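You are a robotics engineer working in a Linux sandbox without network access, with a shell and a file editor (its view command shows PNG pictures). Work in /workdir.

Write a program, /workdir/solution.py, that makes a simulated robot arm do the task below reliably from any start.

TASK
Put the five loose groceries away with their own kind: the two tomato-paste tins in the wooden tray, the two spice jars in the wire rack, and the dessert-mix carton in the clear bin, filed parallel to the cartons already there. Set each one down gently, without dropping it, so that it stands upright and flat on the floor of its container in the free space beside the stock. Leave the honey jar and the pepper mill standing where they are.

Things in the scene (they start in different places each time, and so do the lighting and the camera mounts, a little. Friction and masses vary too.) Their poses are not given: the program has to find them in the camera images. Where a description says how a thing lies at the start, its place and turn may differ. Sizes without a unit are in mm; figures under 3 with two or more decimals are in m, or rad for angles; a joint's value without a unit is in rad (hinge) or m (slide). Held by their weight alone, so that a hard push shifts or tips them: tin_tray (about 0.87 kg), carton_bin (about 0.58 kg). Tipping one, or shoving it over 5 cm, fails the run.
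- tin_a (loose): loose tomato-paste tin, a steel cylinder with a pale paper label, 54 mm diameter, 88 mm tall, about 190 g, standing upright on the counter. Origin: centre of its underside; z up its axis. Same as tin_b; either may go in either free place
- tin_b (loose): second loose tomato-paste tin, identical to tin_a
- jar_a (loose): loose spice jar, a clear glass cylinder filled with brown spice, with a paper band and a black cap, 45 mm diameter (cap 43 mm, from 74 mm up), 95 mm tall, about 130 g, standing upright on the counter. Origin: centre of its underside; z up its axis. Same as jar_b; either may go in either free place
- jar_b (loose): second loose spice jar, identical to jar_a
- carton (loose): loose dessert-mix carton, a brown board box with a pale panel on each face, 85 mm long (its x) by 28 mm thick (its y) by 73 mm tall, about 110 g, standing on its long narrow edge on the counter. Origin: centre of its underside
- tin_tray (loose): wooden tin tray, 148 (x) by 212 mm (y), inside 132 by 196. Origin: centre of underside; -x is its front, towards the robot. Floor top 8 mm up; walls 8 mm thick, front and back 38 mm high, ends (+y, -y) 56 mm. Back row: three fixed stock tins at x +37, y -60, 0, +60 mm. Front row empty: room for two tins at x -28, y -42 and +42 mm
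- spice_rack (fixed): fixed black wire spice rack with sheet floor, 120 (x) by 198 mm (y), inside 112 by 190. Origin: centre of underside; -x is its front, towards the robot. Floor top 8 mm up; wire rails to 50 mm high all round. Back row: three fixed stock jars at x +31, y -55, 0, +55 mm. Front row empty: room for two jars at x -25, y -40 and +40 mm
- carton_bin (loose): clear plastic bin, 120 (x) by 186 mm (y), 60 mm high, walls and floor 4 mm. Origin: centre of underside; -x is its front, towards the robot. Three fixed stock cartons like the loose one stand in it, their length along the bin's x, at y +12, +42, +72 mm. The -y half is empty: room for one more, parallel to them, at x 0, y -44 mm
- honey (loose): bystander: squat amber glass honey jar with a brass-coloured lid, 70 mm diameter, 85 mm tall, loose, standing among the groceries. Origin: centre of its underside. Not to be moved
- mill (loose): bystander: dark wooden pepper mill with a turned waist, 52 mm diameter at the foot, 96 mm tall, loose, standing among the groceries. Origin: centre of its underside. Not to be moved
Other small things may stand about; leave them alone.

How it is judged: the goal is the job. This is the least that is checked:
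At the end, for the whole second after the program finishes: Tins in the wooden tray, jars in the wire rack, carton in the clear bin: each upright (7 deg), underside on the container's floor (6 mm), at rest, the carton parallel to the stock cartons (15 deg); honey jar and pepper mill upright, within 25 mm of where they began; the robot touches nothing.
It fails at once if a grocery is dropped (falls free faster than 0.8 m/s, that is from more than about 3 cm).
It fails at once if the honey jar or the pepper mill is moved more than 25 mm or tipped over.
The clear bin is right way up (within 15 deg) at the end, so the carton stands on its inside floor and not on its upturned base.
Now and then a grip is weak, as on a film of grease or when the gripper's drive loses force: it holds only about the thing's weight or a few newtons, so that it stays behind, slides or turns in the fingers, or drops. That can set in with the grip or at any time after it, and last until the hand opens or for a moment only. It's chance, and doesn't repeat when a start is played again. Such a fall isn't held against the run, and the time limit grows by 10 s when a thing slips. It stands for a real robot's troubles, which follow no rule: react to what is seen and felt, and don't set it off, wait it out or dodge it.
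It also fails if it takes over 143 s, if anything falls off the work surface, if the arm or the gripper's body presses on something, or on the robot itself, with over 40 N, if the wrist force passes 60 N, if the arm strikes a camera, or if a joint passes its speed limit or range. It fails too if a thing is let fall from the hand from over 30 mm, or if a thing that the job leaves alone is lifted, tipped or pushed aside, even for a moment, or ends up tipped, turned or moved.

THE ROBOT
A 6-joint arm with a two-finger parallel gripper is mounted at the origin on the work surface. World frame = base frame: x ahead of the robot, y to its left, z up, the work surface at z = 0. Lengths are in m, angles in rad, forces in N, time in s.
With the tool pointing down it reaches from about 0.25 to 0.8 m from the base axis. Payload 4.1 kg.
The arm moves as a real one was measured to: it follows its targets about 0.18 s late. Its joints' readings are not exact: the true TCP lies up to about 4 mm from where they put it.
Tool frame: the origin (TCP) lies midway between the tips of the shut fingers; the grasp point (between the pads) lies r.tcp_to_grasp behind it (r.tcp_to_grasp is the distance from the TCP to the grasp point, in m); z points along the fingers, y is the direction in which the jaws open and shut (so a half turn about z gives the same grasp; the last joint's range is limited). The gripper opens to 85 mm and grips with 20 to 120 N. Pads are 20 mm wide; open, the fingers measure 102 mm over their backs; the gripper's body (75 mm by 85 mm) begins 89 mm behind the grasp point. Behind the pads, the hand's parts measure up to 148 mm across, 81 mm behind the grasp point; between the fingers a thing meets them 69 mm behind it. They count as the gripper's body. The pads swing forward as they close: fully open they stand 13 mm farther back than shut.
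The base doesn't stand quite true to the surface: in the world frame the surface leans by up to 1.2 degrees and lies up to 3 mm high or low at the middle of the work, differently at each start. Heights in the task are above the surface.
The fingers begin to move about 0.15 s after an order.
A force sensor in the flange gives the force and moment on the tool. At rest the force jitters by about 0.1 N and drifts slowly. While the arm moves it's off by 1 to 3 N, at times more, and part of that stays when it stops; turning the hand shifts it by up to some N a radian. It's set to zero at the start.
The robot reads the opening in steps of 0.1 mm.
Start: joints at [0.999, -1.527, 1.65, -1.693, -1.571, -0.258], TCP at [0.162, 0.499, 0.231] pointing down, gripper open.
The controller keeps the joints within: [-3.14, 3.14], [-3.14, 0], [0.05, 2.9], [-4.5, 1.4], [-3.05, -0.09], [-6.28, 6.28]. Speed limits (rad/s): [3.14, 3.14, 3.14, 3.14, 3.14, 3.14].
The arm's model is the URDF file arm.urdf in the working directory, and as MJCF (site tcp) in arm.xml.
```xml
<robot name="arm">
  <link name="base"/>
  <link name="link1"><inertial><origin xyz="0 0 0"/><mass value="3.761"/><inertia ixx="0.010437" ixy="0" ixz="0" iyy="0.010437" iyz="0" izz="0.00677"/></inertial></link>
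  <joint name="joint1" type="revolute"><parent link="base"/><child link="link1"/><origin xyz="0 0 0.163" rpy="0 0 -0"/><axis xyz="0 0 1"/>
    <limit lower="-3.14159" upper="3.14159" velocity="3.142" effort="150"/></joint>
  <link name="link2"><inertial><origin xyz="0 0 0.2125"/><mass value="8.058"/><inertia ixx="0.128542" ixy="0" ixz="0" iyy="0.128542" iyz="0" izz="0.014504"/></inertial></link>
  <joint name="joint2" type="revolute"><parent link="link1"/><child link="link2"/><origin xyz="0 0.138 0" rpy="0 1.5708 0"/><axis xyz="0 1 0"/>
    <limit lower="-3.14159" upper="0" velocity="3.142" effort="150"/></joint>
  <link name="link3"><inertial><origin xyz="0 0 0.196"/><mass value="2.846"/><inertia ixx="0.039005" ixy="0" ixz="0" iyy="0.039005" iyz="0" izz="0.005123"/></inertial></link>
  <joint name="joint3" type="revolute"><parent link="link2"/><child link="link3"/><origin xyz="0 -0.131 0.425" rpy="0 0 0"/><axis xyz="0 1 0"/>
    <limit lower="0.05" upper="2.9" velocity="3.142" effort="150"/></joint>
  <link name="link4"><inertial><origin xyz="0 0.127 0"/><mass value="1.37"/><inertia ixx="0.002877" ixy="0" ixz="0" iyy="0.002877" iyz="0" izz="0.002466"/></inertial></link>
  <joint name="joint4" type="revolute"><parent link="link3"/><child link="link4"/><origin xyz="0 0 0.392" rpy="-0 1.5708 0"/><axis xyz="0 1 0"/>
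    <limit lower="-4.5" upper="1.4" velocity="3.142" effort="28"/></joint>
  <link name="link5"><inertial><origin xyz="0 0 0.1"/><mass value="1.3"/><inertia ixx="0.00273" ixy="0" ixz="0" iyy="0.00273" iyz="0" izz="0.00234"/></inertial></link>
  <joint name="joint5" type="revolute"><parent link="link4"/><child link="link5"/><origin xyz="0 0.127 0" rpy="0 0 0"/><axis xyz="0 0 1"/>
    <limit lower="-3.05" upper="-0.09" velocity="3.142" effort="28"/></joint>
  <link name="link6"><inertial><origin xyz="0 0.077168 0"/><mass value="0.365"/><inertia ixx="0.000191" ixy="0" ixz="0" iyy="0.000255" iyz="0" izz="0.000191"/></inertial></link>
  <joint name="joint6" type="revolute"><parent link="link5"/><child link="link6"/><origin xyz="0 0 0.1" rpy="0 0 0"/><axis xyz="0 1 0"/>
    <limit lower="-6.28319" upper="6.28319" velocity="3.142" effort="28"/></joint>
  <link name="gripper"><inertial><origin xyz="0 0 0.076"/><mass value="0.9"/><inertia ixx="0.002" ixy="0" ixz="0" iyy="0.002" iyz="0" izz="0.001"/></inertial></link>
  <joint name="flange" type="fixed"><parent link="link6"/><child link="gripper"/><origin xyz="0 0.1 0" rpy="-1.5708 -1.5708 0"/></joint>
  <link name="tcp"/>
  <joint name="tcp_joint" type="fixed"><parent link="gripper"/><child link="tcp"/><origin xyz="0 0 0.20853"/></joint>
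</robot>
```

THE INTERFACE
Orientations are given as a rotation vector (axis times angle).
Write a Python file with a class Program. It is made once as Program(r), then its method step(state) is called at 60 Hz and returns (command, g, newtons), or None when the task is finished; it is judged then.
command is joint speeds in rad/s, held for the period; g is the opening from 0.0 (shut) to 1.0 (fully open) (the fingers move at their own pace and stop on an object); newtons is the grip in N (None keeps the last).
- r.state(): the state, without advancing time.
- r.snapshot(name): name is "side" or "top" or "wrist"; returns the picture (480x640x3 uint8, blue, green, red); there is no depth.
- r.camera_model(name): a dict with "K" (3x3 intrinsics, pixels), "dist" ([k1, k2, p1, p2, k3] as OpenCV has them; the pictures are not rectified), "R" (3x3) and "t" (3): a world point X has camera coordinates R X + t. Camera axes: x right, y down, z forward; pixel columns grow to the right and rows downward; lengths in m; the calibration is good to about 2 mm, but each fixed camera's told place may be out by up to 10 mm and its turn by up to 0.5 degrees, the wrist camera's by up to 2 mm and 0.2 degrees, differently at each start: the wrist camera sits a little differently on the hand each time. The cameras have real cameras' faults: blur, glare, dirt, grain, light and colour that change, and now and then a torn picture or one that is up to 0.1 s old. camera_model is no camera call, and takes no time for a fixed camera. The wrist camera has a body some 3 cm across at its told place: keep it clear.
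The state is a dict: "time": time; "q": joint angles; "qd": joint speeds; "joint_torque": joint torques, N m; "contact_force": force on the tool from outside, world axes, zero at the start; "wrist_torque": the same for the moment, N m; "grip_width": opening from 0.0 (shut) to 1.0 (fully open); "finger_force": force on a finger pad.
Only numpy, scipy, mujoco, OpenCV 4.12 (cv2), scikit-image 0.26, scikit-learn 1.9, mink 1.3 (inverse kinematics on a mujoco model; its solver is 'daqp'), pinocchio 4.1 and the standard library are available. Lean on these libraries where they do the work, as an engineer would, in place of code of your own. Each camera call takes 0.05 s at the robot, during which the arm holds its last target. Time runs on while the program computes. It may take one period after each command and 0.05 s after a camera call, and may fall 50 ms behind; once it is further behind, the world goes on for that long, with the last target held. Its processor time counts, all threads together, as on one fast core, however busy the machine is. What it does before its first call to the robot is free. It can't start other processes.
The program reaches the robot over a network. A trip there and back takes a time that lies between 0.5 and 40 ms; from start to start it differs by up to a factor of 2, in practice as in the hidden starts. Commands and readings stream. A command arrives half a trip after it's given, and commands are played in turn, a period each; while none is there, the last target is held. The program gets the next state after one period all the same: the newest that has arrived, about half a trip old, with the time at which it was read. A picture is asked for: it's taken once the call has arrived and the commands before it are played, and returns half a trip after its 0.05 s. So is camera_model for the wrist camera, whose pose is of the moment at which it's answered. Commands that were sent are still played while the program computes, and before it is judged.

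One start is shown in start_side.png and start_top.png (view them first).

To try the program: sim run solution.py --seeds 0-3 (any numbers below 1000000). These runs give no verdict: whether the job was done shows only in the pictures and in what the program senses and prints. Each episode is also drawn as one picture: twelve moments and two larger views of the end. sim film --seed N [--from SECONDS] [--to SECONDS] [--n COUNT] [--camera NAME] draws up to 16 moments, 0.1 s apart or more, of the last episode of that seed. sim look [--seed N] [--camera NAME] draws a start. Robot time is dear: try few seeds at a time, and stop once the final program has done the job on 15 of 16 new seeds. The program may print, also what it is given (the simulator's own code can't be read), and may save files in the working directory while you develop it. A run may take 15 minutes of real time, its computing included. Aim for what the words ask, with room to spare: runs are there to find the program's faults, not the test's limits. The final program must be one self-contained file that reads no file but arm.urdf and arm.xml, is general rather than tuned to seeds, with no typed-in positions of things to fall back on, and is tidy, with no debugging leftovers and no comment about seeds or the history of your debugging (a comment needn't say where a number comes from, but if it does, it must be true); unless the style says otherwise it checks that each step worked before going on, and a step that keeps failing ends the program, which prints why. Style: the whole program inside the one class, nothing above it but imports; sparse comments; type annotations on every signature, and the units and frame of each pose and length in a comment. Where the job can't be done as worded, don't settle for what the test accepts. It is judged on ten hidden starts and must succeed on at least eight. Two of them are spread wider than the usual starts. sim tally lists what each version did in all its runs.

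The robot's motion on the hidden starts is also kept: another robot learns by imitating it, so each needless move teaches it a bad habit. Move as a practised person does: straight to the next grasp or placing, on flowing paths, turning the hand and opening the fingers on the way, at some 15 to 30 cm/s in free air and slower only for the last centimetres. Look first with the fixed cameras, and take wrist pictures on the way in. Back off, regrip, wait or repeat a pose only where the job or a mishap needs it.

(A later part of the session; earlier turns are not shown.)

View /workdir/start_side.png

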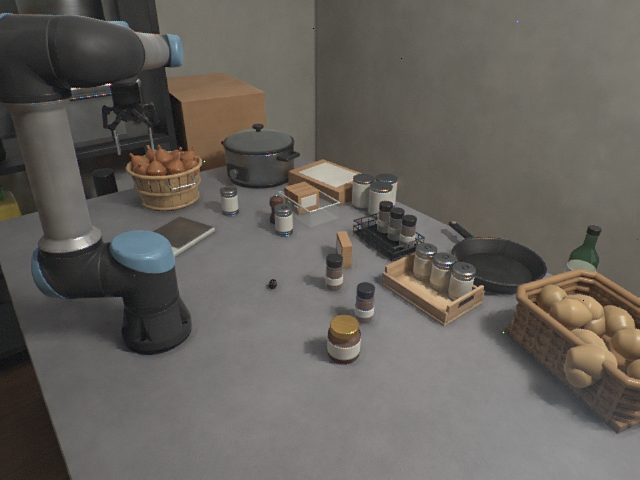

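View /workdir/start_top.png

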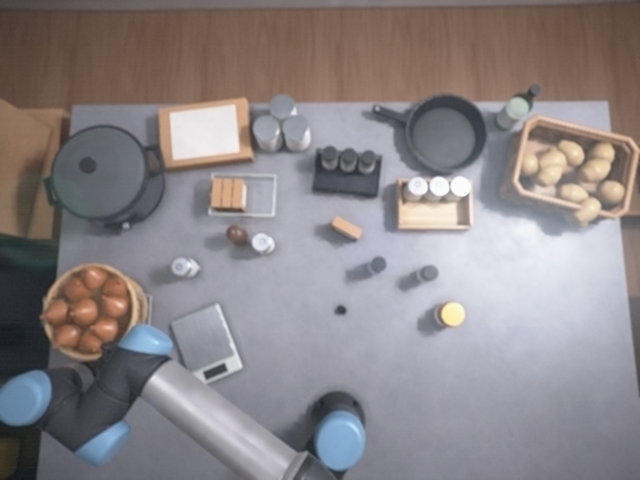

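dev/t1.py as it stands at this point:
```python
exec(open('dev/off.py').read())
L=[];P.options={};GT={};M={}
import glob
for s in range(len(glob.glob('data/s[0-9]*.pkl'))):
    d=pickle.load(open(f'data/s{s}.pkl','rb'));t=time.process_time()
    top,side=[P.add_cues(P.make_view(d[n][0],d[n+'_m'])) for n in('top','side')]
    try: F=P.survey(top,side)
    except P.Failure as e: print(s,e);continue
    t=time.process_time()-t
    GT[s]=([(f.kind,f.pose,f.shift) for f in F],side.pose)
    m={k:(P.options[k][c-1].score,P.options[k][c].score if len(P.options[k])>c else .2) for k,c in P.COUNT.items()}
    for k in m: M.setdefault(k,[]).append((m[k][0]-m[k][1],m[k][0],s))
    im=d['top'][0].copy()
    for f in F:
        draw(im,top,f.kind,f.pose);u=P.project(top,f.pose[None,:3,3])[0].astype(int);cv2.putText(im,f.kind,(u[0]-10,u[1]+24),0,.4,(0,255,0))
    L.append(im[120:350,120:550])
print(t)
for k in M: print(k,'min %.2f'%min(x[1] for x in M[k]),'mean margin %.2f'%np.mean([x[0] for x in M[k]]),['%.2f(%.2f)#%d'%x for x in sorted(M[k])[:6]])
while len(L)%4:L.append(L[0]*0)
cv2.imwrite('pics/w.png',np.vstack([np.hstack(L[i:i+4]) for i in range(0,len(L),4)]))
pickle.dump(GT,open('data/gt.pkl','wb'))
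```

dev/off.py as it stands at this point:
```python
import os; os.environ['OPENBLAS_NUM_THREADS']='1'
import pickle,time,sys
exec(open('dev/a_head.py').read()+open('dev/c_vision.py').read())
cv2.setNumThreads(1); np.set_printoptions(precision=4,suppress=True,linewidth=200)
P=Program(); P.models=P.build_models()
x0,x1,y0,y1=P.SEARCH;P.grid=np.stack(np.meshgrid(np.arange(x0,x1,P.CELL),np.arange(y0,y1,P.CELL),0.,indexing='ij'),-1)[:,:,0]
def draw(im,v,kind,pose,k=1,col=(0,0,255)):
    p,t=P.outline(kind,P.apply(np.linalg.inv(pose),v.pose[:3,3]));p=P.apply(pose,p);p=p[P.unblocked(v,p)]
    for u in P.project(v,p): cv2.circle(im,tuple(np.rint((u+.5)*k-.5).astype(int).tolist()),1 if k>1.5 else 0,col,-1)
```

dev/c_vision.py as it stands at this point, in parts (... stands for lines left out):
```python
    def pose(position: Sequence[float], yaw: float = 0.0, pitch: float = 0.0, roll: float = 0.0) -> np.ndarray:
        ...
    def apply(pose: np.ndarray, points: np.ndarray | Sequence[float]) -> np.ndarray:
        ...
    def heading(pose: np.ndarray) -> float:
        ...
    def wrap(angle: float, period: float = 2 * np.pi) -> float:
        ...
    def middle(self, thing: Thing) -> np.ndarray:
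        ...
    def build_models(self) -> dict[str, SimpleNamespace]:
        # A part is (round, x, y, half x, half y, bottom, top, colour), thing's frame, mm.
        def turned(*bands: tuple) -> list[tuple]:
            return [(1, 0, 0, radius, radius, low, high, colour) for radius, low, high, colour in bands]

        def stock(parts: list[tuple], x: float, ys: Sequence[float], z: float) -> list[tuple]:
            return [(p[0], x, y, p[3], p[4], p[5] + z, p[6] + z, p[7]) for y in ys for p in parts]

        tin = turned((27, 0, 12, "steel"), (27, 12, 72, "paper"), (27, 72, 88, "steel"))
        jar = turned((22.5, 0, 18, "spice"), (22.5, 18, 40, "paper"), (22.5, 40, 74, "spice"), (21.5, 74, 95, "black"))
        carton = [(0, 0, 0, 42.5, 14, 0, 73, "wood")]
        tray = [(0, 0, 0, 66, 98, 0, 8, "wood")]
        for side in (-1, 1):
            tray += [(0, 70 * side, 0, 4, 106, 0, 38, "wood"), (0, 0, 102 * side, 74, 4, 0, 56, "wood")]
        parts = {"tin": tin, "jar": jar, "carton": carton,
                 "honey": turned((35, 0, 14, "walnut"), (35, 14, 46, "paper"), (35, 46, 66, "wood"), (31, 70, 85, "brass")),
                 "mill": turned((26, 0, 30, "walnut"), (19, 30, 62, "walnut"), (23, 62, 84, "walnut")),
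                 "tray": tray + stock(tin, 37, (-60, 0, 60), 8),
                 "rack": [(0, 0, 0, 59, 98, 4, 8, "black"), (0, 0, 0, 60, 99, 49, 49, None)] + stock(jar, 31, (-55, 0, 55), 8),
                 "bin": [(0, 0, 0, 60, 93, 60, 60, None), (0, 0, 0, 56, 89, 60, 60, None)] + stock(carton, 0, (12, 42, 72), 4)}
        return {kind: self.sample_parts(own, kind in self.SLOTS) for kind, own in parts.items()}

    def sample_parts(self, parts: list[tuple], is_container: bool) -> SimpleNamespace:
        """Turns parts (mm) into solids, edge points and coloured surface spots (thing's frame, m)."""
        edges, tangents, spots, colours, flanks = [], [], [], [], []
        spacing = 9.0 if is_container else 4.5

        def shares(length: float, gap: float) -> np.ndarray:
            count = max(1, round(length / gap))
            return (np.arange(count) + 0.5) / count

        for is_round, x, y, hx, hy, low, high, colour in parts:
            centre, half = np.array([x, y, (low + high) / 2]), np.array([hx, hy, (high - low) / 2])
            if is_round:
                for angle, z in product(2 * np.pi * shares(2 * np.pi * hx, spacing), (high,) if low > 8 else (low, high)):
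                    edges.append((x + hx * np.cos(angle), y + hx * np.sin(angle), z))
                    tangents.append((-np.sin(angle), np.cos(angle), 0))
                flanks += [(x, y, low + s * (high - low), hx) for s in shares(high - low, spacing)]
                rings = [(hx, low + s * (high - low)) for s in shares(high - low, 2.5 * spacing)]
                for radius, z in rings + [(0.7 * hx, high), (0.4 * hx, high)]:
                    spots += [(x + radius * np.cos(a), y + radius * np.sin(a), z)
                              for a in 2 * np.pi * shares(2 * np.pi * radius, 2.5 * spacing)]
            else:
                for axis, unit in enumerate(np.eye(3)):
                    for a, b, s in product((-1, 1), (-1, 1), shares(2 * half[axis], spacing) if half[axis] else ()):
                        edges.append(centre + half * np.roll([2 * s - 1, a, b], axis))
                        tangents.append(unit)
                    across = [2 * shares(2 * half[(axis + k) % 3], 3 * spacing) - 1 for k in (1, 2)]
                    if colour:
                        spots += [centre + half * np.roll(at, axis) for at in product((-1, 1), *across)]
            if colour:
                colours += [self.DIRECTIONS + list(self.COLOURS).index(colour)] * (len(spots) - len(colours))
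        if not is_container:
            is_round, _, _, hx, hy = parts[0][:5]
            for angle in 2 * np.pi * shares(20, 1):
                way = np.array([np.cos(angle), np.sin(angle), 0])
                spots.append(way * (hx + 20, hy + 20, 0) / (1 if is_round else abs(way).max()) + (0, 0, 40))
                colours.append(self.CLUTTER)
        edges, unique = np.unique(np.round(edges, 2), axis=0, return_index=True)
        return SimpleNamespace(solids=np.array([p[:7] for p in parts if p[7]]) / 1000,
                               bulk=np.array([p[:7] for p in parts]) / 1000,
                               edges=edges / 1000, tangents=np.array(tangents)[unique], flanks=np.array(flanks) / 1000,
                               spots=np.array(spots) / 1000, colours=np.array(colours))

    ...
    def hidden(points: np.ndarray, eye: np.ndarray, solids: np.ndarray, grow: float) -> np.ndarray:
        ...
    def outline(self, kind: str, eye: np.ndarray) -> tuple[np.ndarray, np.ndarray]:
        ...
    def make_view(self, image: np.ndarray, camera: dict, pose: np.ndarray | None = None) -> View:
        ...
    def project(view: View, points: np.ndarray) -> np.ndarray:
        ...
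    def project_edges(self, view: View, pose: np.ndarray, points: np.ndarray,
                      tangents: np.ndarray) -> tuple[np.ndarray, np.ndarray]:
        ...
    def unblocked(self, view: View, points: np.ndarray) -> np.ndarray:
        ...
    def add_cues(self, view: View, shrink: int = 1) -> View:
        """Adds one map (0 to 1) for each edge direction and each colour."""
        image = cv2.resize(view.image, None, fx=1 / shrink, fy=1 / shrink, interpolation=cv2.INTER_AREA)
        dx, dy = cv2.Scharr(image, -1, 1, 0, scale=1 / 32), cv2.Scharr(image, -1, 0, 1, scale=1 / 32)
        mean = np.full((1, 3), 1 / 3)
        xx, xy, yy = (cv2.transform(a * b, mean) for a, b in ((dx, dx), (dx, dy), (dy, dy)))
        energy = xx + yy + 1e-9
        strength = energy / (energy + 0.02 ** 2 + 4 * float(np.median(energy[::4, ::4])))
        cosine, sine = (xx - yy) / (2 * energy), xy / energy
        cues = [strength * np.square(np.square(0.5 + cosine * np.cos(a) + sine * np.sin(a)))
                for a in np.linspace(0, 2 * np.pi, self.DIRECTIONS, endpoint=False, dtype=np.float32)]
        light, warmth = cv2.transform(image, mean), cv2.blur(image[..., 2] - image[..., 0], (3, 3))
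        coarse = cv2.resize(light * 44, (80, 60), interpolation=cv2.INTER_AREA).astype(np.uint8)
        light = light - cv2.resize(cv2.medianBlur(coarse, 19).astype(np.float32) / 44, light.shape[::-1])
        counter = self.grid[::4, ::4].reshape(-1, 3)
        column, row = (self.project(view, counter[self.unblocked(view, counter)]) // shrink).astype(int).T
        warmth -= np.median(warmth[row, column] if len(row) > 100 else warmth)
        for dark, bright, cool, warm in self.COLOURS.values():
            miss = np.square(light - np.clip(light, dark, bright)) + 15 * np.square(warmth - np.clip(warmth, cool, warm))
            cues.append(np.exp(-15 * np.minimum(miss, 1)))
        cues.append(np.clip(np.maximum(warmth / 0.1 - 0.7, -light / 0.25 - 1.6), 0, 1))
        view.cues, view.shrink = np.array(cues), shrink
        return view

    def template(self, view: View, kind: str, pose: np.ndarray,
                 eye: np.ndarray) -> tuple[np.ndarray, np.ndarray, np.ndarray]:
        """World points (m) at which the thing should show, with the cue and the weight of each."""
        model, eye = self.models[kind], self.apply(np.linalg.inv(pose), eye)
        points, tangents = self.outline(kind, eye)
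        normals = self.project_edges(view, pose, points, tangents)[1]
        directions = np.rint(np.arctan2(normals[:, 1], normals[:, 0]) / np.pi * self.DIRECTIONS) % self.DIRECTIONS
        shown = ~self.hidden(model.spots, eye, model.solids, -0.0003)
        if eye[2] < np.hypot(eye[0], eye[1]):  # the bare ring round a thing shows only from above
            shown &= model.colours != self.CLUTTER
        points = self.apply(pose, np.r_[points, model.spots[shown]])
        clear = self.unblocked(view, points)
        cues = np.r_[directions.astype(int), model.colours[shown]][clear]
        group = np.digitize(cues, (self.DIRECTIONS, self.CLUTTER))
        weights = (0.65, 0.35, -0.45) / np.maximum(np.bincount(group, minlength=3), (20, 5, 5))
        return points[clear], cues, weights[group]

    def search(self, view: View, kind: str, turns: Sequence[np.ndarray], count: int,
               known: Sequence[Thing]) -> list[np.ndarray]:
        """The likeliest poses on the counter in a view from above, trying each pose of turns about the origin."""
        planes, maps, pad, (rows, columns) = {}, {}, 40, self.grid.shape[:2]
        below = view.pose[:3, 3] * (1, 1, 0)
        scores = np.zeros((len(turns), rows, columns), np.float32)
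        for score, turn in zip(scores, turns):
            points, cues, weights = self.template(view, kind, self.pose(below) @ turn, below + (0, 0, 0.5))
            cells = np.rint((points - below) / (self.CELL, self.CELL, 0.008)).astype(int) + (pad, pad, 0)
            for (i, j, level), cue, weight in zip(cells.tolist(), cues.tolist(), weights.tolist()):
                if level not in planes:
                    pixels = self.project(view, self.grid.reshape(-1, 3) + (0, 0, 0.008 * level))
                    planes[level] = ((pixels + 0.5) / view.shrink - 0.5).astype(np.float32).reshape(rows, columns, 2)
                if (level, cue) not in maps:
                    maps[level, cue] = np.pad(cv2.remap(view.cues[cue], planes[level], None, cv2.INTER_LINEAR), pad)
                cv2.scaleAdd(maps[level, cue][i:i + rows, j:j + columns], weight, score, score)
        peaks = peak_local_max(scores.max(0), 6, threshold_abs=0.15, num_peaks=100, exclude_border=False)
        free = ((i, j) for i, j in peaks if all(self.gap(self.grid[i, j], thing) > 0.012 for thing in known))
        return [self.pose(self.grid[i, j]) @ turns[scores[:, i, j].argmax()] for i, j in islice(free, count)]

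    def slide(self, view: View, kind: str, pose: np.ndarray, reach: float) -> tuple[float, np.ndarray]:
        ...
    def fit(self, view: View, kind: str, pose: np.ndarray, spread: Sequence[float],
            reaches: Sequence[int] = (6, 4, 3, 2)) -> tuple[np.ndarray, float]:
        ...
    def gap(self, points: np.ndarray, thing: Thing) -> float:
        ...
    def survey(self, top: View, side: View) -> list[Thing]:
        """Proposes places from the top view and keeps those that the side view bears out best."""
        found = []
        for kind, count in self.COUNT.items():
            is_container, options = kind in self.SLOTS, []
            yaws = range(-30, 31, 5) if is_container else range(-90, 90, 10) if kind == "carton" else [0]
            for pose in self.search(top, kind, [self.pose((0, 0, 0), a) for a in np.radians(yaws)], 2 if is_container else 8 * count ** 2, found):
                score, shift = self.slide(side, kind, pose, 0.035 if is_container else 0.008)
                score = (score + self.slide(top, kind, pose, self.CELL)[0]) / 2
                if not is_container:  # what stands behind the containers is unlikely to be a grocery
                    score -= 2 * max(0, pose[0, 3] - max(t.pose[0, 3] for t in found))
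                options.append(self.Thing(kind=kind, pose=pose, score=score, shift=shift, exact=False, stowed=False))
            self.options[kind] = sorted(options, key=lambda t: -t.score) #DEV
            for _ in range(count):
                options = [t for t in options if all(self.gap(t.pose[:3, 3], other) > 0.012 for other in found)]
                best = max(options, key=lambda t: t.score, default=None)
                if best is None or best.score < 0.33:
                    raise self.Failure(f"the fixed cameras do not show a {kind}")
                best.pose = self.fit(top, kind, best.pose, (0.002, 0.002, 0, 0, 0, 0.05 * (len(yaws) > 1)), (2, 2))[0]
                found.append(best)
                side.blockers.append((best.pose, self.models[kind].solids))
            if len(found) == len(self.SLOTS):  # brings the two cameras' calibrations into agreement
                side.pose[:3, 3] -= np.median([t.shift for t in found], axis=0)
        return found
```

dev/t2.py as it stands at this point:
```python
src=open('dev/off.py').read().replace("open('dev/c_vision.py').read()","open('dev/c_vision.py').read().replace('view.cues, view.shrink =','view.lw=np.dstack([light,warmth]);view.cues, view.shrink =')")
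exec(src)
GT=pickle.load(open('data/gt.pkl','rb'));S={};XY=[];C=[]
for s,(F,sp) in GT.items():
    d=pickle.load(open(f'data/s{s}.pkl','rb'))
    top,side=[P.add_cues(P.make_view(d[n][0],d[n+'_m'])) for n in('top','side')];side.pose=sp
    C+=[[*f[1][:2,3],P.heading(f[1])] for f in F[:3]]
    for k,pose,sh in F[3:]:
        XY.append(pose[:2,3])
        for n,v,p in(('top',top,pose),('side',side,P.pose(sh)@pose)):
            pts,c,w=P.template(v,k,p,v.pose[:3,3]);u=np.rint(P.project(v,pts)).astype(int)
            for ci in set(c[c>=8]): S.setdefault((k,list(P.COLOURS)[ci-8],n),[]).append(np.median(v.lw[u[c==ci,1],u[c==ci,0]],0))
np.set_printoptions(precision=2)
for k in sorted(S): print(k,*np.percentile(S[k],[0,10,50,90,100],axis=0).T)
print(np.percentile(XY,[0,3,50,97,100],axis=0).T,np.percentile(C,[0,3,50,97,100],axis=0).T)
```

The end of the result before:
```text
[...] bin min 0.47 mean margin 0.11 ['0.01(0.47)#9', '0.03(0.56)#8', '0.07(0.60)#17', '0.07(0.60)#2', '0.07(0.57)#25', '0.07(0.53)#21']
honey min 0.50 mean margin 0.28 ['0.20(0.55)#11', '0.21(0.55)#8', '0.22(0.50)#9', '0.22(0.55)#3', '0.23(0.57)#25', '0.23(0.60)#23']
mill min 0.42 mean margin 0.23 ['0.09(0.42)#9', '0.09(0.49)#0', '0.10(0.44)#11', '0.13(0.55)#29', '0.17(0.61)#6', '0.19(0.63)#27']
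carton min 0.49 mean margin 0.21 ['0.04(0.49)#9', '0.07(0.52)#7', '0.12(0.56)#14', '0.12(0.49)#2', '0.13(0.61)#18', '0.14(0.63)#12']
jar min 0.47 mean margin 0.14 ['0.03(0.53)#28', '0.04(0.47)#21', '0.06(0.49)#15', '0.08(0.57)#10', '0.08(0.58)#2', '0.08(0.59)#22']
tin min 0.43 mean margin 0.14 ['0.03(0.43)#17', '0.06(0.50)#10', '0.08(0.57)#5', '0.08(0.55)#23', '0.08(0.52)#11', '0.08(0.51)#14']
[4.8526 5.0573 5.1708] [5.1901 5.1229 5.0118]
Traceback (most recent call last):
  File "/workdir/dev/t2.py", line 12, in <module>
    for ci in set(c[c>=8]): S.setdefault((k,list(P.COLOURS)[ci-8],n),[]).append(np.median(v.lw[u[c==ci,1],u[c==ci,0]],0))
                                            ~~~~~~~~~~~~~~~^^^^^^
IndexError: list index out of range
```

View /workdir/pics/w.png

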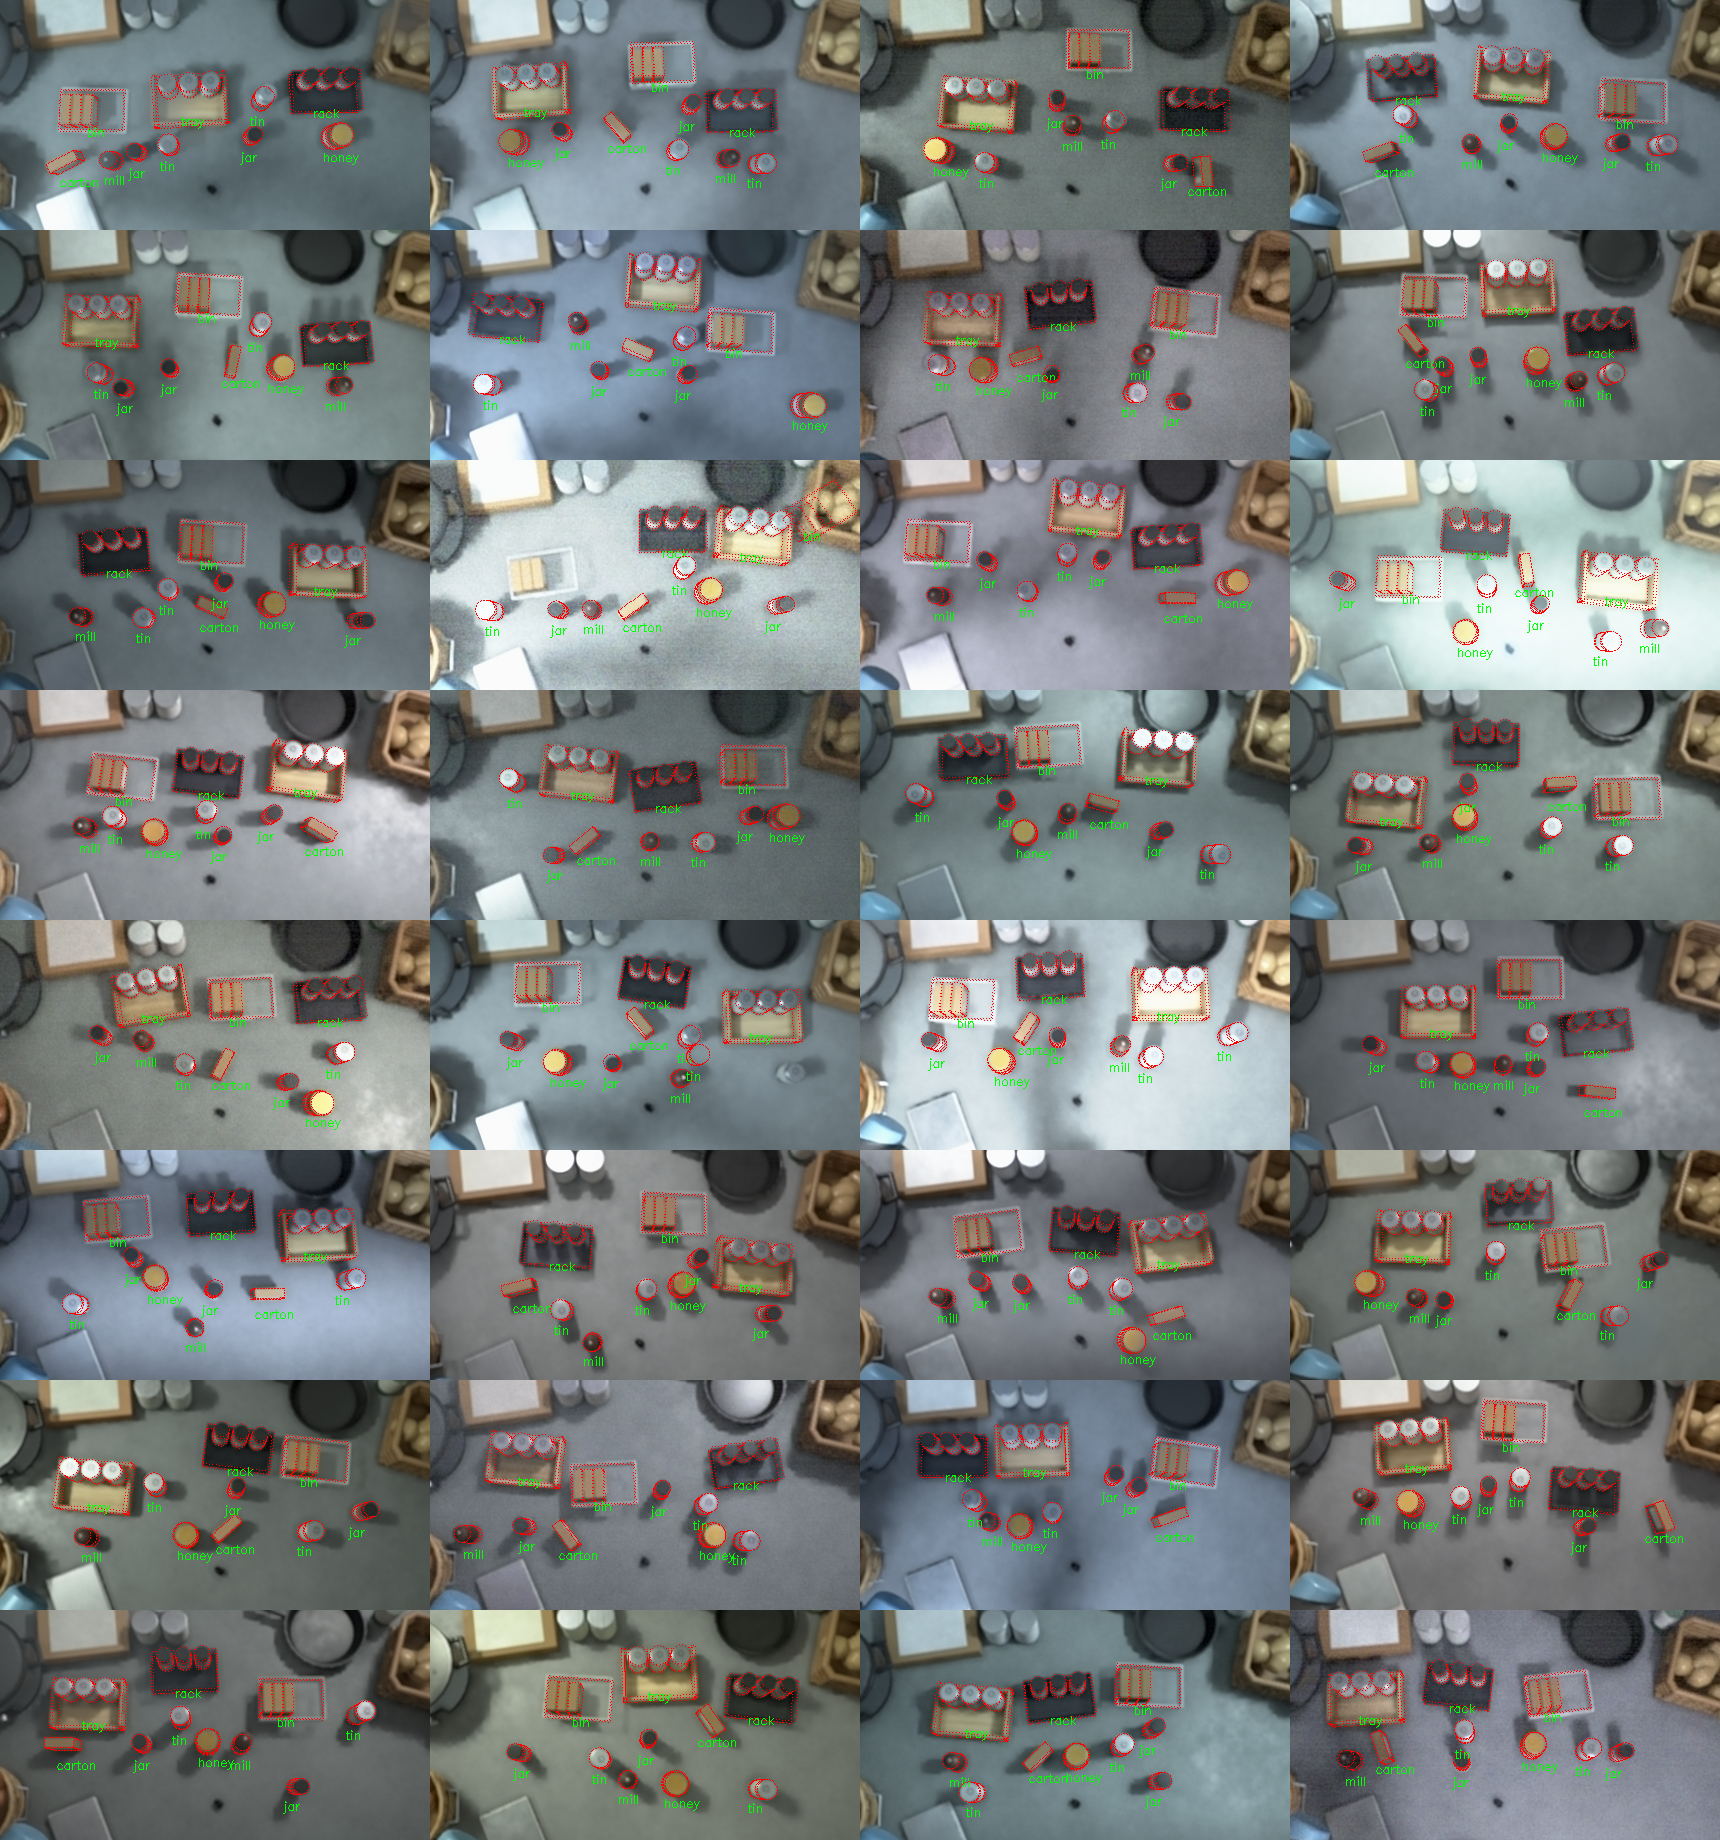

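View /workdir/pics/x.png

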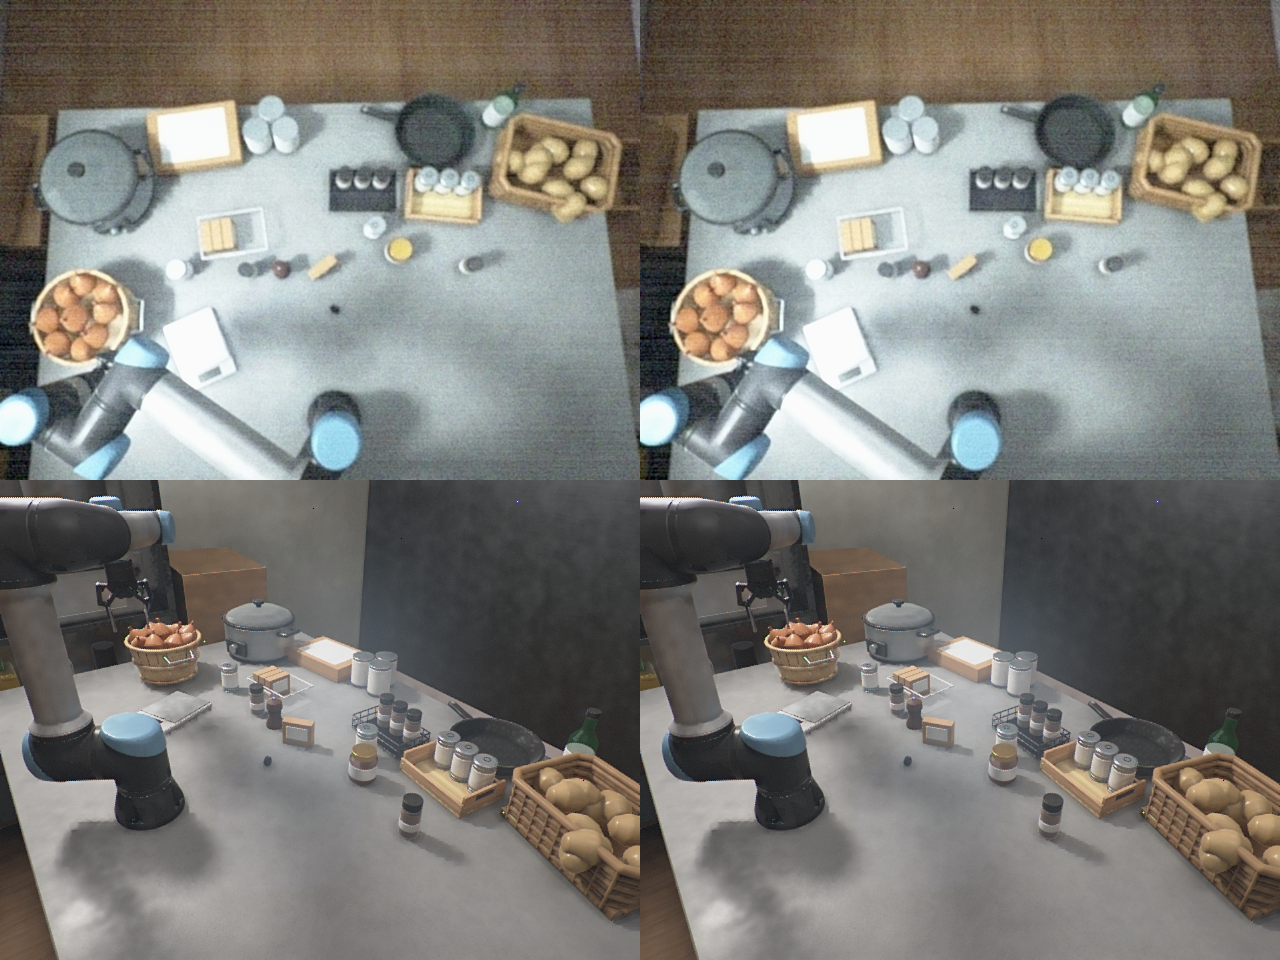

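```bash
cd /workdir; python3 - <<'E'
s=open('dev/c_vision.py').read()
i=s.index("        if not is_container:\n            is_round");j=s.index("        edges, unique")
s=s[:i]+'''        hx, hy, _ = 500 * np.array(self.SIZE[kind])
        for angle in 2 * np.pi * shares(20, 1):
            way = np.array([np.cos(angle), np.sin(angle), 0])
            spots.append(way * (hx + 20, hy + 20, 0) / (1 if hx == hy else abs(way).max()) + (0, 0, 40))
            colours.append(self.CLUTTER)
'''+s[j:]
s=s.replace("self.sample_parts(own, kind in self.SLOTS)","self.sample_parts(kind, own)").replace("parts: list[tuple], is_container: bool)","kind: str, parts: list[tuple])").replace("9.0 if is_container","9.0 if kind in self.SLOTS")
s=s.replace("strength * np.square(np.square(0.5 + cosine * np.cos(a) + sine * np.sin(a)))","strength * (1.2 * np.square(np.square(0.5 + cosine * np.cos(a) + sine * np.sin(a))) - 0.2)")
s=s.replace("2 if is_container else 8","3 if is_container else 8").replace("(0.65, 0.35, -0.45)","(0.7, 0.3, -0.3)").replace("one map (0 to 1)","one map (at most 1)").replace('best.score < 0.33','best.score < 0.25').replace("threshold_abs=0.15","threshold_abs=0.1")
open('dev/c_vision.py','w').write(s)
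E
sed -i 's/list(P.COLOURS)\[ci-8\]/(list(P.COLOURS)+["ring"])[ci-8]/' dev/t2.py; sed -i "s/make_view(d\[n\]\[0\]/make_view(np.mean(d[n],0)/" dev/t1.py
python3 dev/t1.py; python3 dev/t2.py; python3 - <<'E'
exec(open('/workdir/dev/off.py').read())
GT=pickle.load(open('data/gt.pkl','rb'));L=[]
for s in (17,21,9,28):
  d=pickle.load(open(f'data/s{s}.pkl','rb'));v=P.make_view(d['side'][0],d['side_m']);v.pose=GT[s][1];im=cv2.resize(d['side'][0],None,fx=2.5,fy=2.5,interpolation=cv2.INTER_CUBIC)
  for k,p,sh in GT[s][0]: draw(im,v,k,p,2.5); print(s,k,p[:2,3],sh)
  L.append(im[380:1000,450:1400])
cv2.imwrite('pics/x.png',np.vstack([np.hstack(L[:2]),np.hstack(L[2:])]))
E
```

View /workdir/pics/x.png

```text
2.0458080370000005
tray min 0.42 mean margin 0.17 ['0.04(0.48)#24', '0.07(0.50)#2', '0.10(0.49)#0', '0.10(0.42)#6', '0.11(0.49)#13', '0.11(0.52)#12']
rack min 0.46 mean margin 0.14 ['0.05(0.46)#23', '0.09(0.54)#5', '0.10(0.57)#12', '0.10(0.48)#21', '0.10(0.51)#9', '0.11(0.49)#14']
bin min 0.42 mean margin 0.21 ['0.13(0.42)#9', '0.15(0.49)#8', '0.17(0.48)#21', '0.18(0.51)#25', '0.18(0.55)#7', '0.18(0.53)#4']
honey min 0.49 mean margin 0.27 ['0.19(0.51)#8', '0.21(0.54)#23', '0.22(0.49)#9', '0.23(0.55)#15', '0.23(0.51)#3', '0.23(0.54)#1']
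mill min 0.40 mean margin 0.21 ['0.02(0.41)#27', '0.08(0.45)#0', '0.09(0.40)#9', '0.10(0.50)#29', '0.13(0.45)#11', '0.15(0.55)#6']
carton min 0.44 mean margin 0.21 ['0.06(0.44)#9', '0.07(0.46)#7', '0.12(0.59)#12', '0.13(0.53)#14', '0.13(0.56)#18', '0.13(0.52)#31']
jar min 0.43 mean margin 0.12 ['0.00(0.43)#27', '0.01(0.47)#28', '0.03(0.44)#15', '0.05(0.44)#21', '0.06(0.50)#23', '0.06(0.54)#2']
tin min 0.36 mean margin 0.15 ['0.00(0.36)#17', '0.07(0.51)#5', '0.09(0.50)#23', '0.09(0.47)#10', '0.09(0.49)#26', '0.10(0.47)#14']
('carton', 'ring', 'top') [-0.21 -0.1   0.01  0.08  0.1 ] [-0.02  0.    0.01  0.02  0.05]
('carton', 'wood', 'side') [-0.55 -0.35 -0.12 -0.03  0.16] [0.08 0.17 0.29 0.36 0.4 ]
('carton', 'wood', 'top') [-0.44 -0.39 -0.08  0.09  0.17] [0.14 0.21 0.25 0.28 0.37]
('honey', 'brass', 'side') [-0.39 -0.32 -0.07  0.44  0.61] [0.12 0.29 0.53 0.65 0.67]
('honey', 'brass', 'top') [-0.16 -0.1   0.05  0.23  0.43] [0.32 0.48 0.6  0.64 0.66]
('honey', 'paper', 'side') [-0.34 -0.21  0.05  0.24  0.28] [0.   0.01 0.04 0.08 0.09]
('honey', 'paper', 'top') [-0.45 -0.35 -0.15  0.12  0.2 ] [0.09 0.11 0.15 0.21 0.47]
('honey', 'ring', 'side') [0.04 0.04 0.04 0.04 0.04] [-0.01 -0.01 -0.01 -0.01 -0.01]
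('honey', 'ring', 'top') [-0.12 -0.05 -0.    0.08  0.12] [-0.   -0.    0.    0.02  0.03]
('honey', 'walnut', 'side') [-0.93 -0.8  -0.63 -0.43 -0.21] [0.01 0.07 0.14 0.19 0.24]
('honey', 'walnut', 'top') [-0.5  -0.37 -0.13  0.06  0.15] [0.04 0.05 0.09 0.18 0.46]
('honey', 'wood', 'side') [-0.46 -0.42 -0.28 -0.15 -0.08] [0.08 0.13 0.19 0.27 0.35]
('honey', 'wood', 'top') [-0.58 -0.36 -0.15 -0.01  0.09] [0.12 0.18 0.23 0.32 0.43]
('jar', 'black', 'side') [-0.78 -0.64 -0.48 -0.06  0.34] [-0.05 -0.03  0.01  0.05  0.25]
('jar', 'black', 'top') [-0.7  -0.6  -0.49 -0.33 -0.17] [-0.07 -0.02  0.01  0.03  0.04]
('jar', 'paper', 'side') [-0.41 -0.19 -0.02  0.16  0.41] [-0.03  0.    0.04  0.08  0.6 ]
('jar', 'paper', 'top') [-0.45 -0.35 -0.15  0.05  0.19] [-0.02 -0.    0.02  0.04  0.07]
('jar', 'ring', 'side') [-0.03 -0.03 -0.03 -0.03 -0.03] [0. 0. 0. 0. 0.]
('jar', 'ring', 'top') [-0.23 -0.14 -0.    0.06  0.12] [-0.05 -0.01 -0.    0.01  0.02]
('jar', 'spice', 'side') [-0.58 -0.45 -0.28 -0.15  0.03] [-0.04  0.01  0.06  0.1   0.27]
('jar', 'spice', 'top') [-0.46 -0.37 -0.18 -0.01  0.04] [-0.03 -0.01  0.02  0.04  0.06]
('mill', 'ring', 'side') [-0.18 -0.18 -0.18 -0.18 -0.18] [0.01 0.01 0.01 0.01 0.01]
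('mill', 'ring', 'top') [-0.18 -0.07  0.01  0.08  0.13] [-0.01 -0.    0.    0.01  0.03]
('mill', 'walnut', 'side') [-0.81 -0.69 -0.55 -0.31 -0.21] [0.01 0.09 0.22 0.3  0.36]
('mill', 'walnut', 'top') [-0.72 -0.61 -0.44 -0.3  -0.26] [0.01 0.03 0.13 0.19 0.24]
('tin', 'paper', 'side') [-0.24 -0.2  -0.    0.19  0.39] [-0.02  0.01  0.04  0.08  0.35]
('tin', 'paper', 'top') [-0.35 -0.19 -0.05  0.13  0.33] [-0.02 -0.01  0.    0.02  0.04]
('tin', 'ring', 'top') [-0.19 -0.08  0.01  0.09  0.15] [-0.03 -0.01 -0.    0.    0.03]
('tin', 'steel', 'side') [-0.45 -0.19 -0.04  0.4   0.58] [-0.08 -0.04 -0.01  0.01  0.04]
('tin', 'steel', 'top') [-0.16  0.02  0.15  0.36  0.51] [-0.04 -0.02  0.    0.03  0.15]
[[ 0.3   0.33  0.44  0.56  0.6 ]
 [-0.48 -0.44 -0.    0.42  0.5 ]] [[ 0.49  0.52  0.6   0.69  0.72]
 [-0.37 -0.36 -0.02  0.37  0.39]
 [-0.16 -0.14 -0.01  0.14  0.15]]
17 tray [ 0.5599 -0.325 ] [ 0.0073 -0.0101 -0.0064]
17 rack [ 0.6562 -0.0132] [ 0.0103 -0.0062  0.0025]
17 bin [0.6379 0.2962] [ 0.013  -0.0058  0.0058]
17 honey [0.4171 0.2598] [-0.0025  0.0019  0.    ]
17 mill [ 0.3785 -0.0912] [-0.0051 -0.0023 -0.0089]
17 carton [0.535  0.0276] [-0.0032  0.0007 -0.0025]
17 jar [0.4175 0.1032] [-0.0031  0.0007 -0.0025]
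17 jar [0.4752 0.3907] [-0.0053  0.0041  0.0001]
17 tin [ 0.4945 -0.1119] [ 0.0052 -0.0105 -0.0094]
17 tin [ 0.4428 -0.1374] [-0.0049  0.0101  0.009 ]
21 tray [ 0.5256 -0.3403] [-0.0046 -0.0055 -0.012 ]
21 rack [0.5994 0.2318] [-0.013  -0.0003 -0.0138]
21 bin [ 0.6823 -0.1081] [-0.007  -0.0039 -0.0122]
21 honey [ 0.4762 -0.1255] [0. 0. 0.]
21 mill [0.3188 0.1324] [-0.0044  0.0035  0.0001]
21 carton [0.4755 0.3377] [-0.0011 -0.0013 -0.0028]
21 jar [ 0.5512 -0.1741] [0. 0. 0.]
21 jar [ 0.3884 -0.3721] [-0.0003  0.003   0.0037]
21 tin [ 0.4624 -0.022 ] [-0.0018 -0.0022 -0.0047]
21 tin [0.41   0.2158] [-0.0034  0.0007 -0.0025]
9 tray [ 0.6413 -0.3397] [-0.0185  0.0075 -0.0085]
9 rack [ 0.6613 -0.0985] [-0.0139  0.0049 -0.0074]
9 bin [0.5352 0.2848] [-0.0176  0.0089 -0.0057]
9 honey [ 0.477  -0.1951] [0.0035 0.0006 0.0042]
9 mill [0.4302 0.1407] [-0.0014  0.003   0.0025]
9 carton [0.4381 0.0219] [0.0008 0.0012 0.0023]
9 jar [ 0.4304 -0.4012] [0.003  0.0005 0.0036]
9 jar [0.4331 0.2388] [-0.0015  0.0031  0.0026]
9 tin [ 0.546  -0.1275] [ 0.0042 -0.0031  0.    ]
9 tin [0.4368 0.4351] [0. 0. 0.]
28 tray [0.5865 0.3875] [ 0.0037 -0.0071 -0.0058]
28 rack [0.6907 0.1033] [ 0.0017 -0.0033 -0.0027]
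28 bin [ 0.6021 -0.2088] [ 0.0063 -0.0097 -0.0065]
28 honey [0.4783 0.0306] [-0.0023  0.0017 -0.0001]
28 mill [ 0.4717 -0.0662] [ 0.0065 -0.0049  0.0003]
28 carton [0.4645 0.4548] [ 0.0028 -0.0021  0.0001]
28 jar [ 0.3533 -0.2267] [-0.0031  0.0038  0.0019]
28 jar [ 0.4187 -0.0211] [-0.0029  0.0005 -0.0024]
28 tin [0.5455 0.1095] [-0.0024  0.0018 -0.0001]
28 tin [ 0.5683 -0.4147] [-0.0043  0.0018 -0.0022]
```

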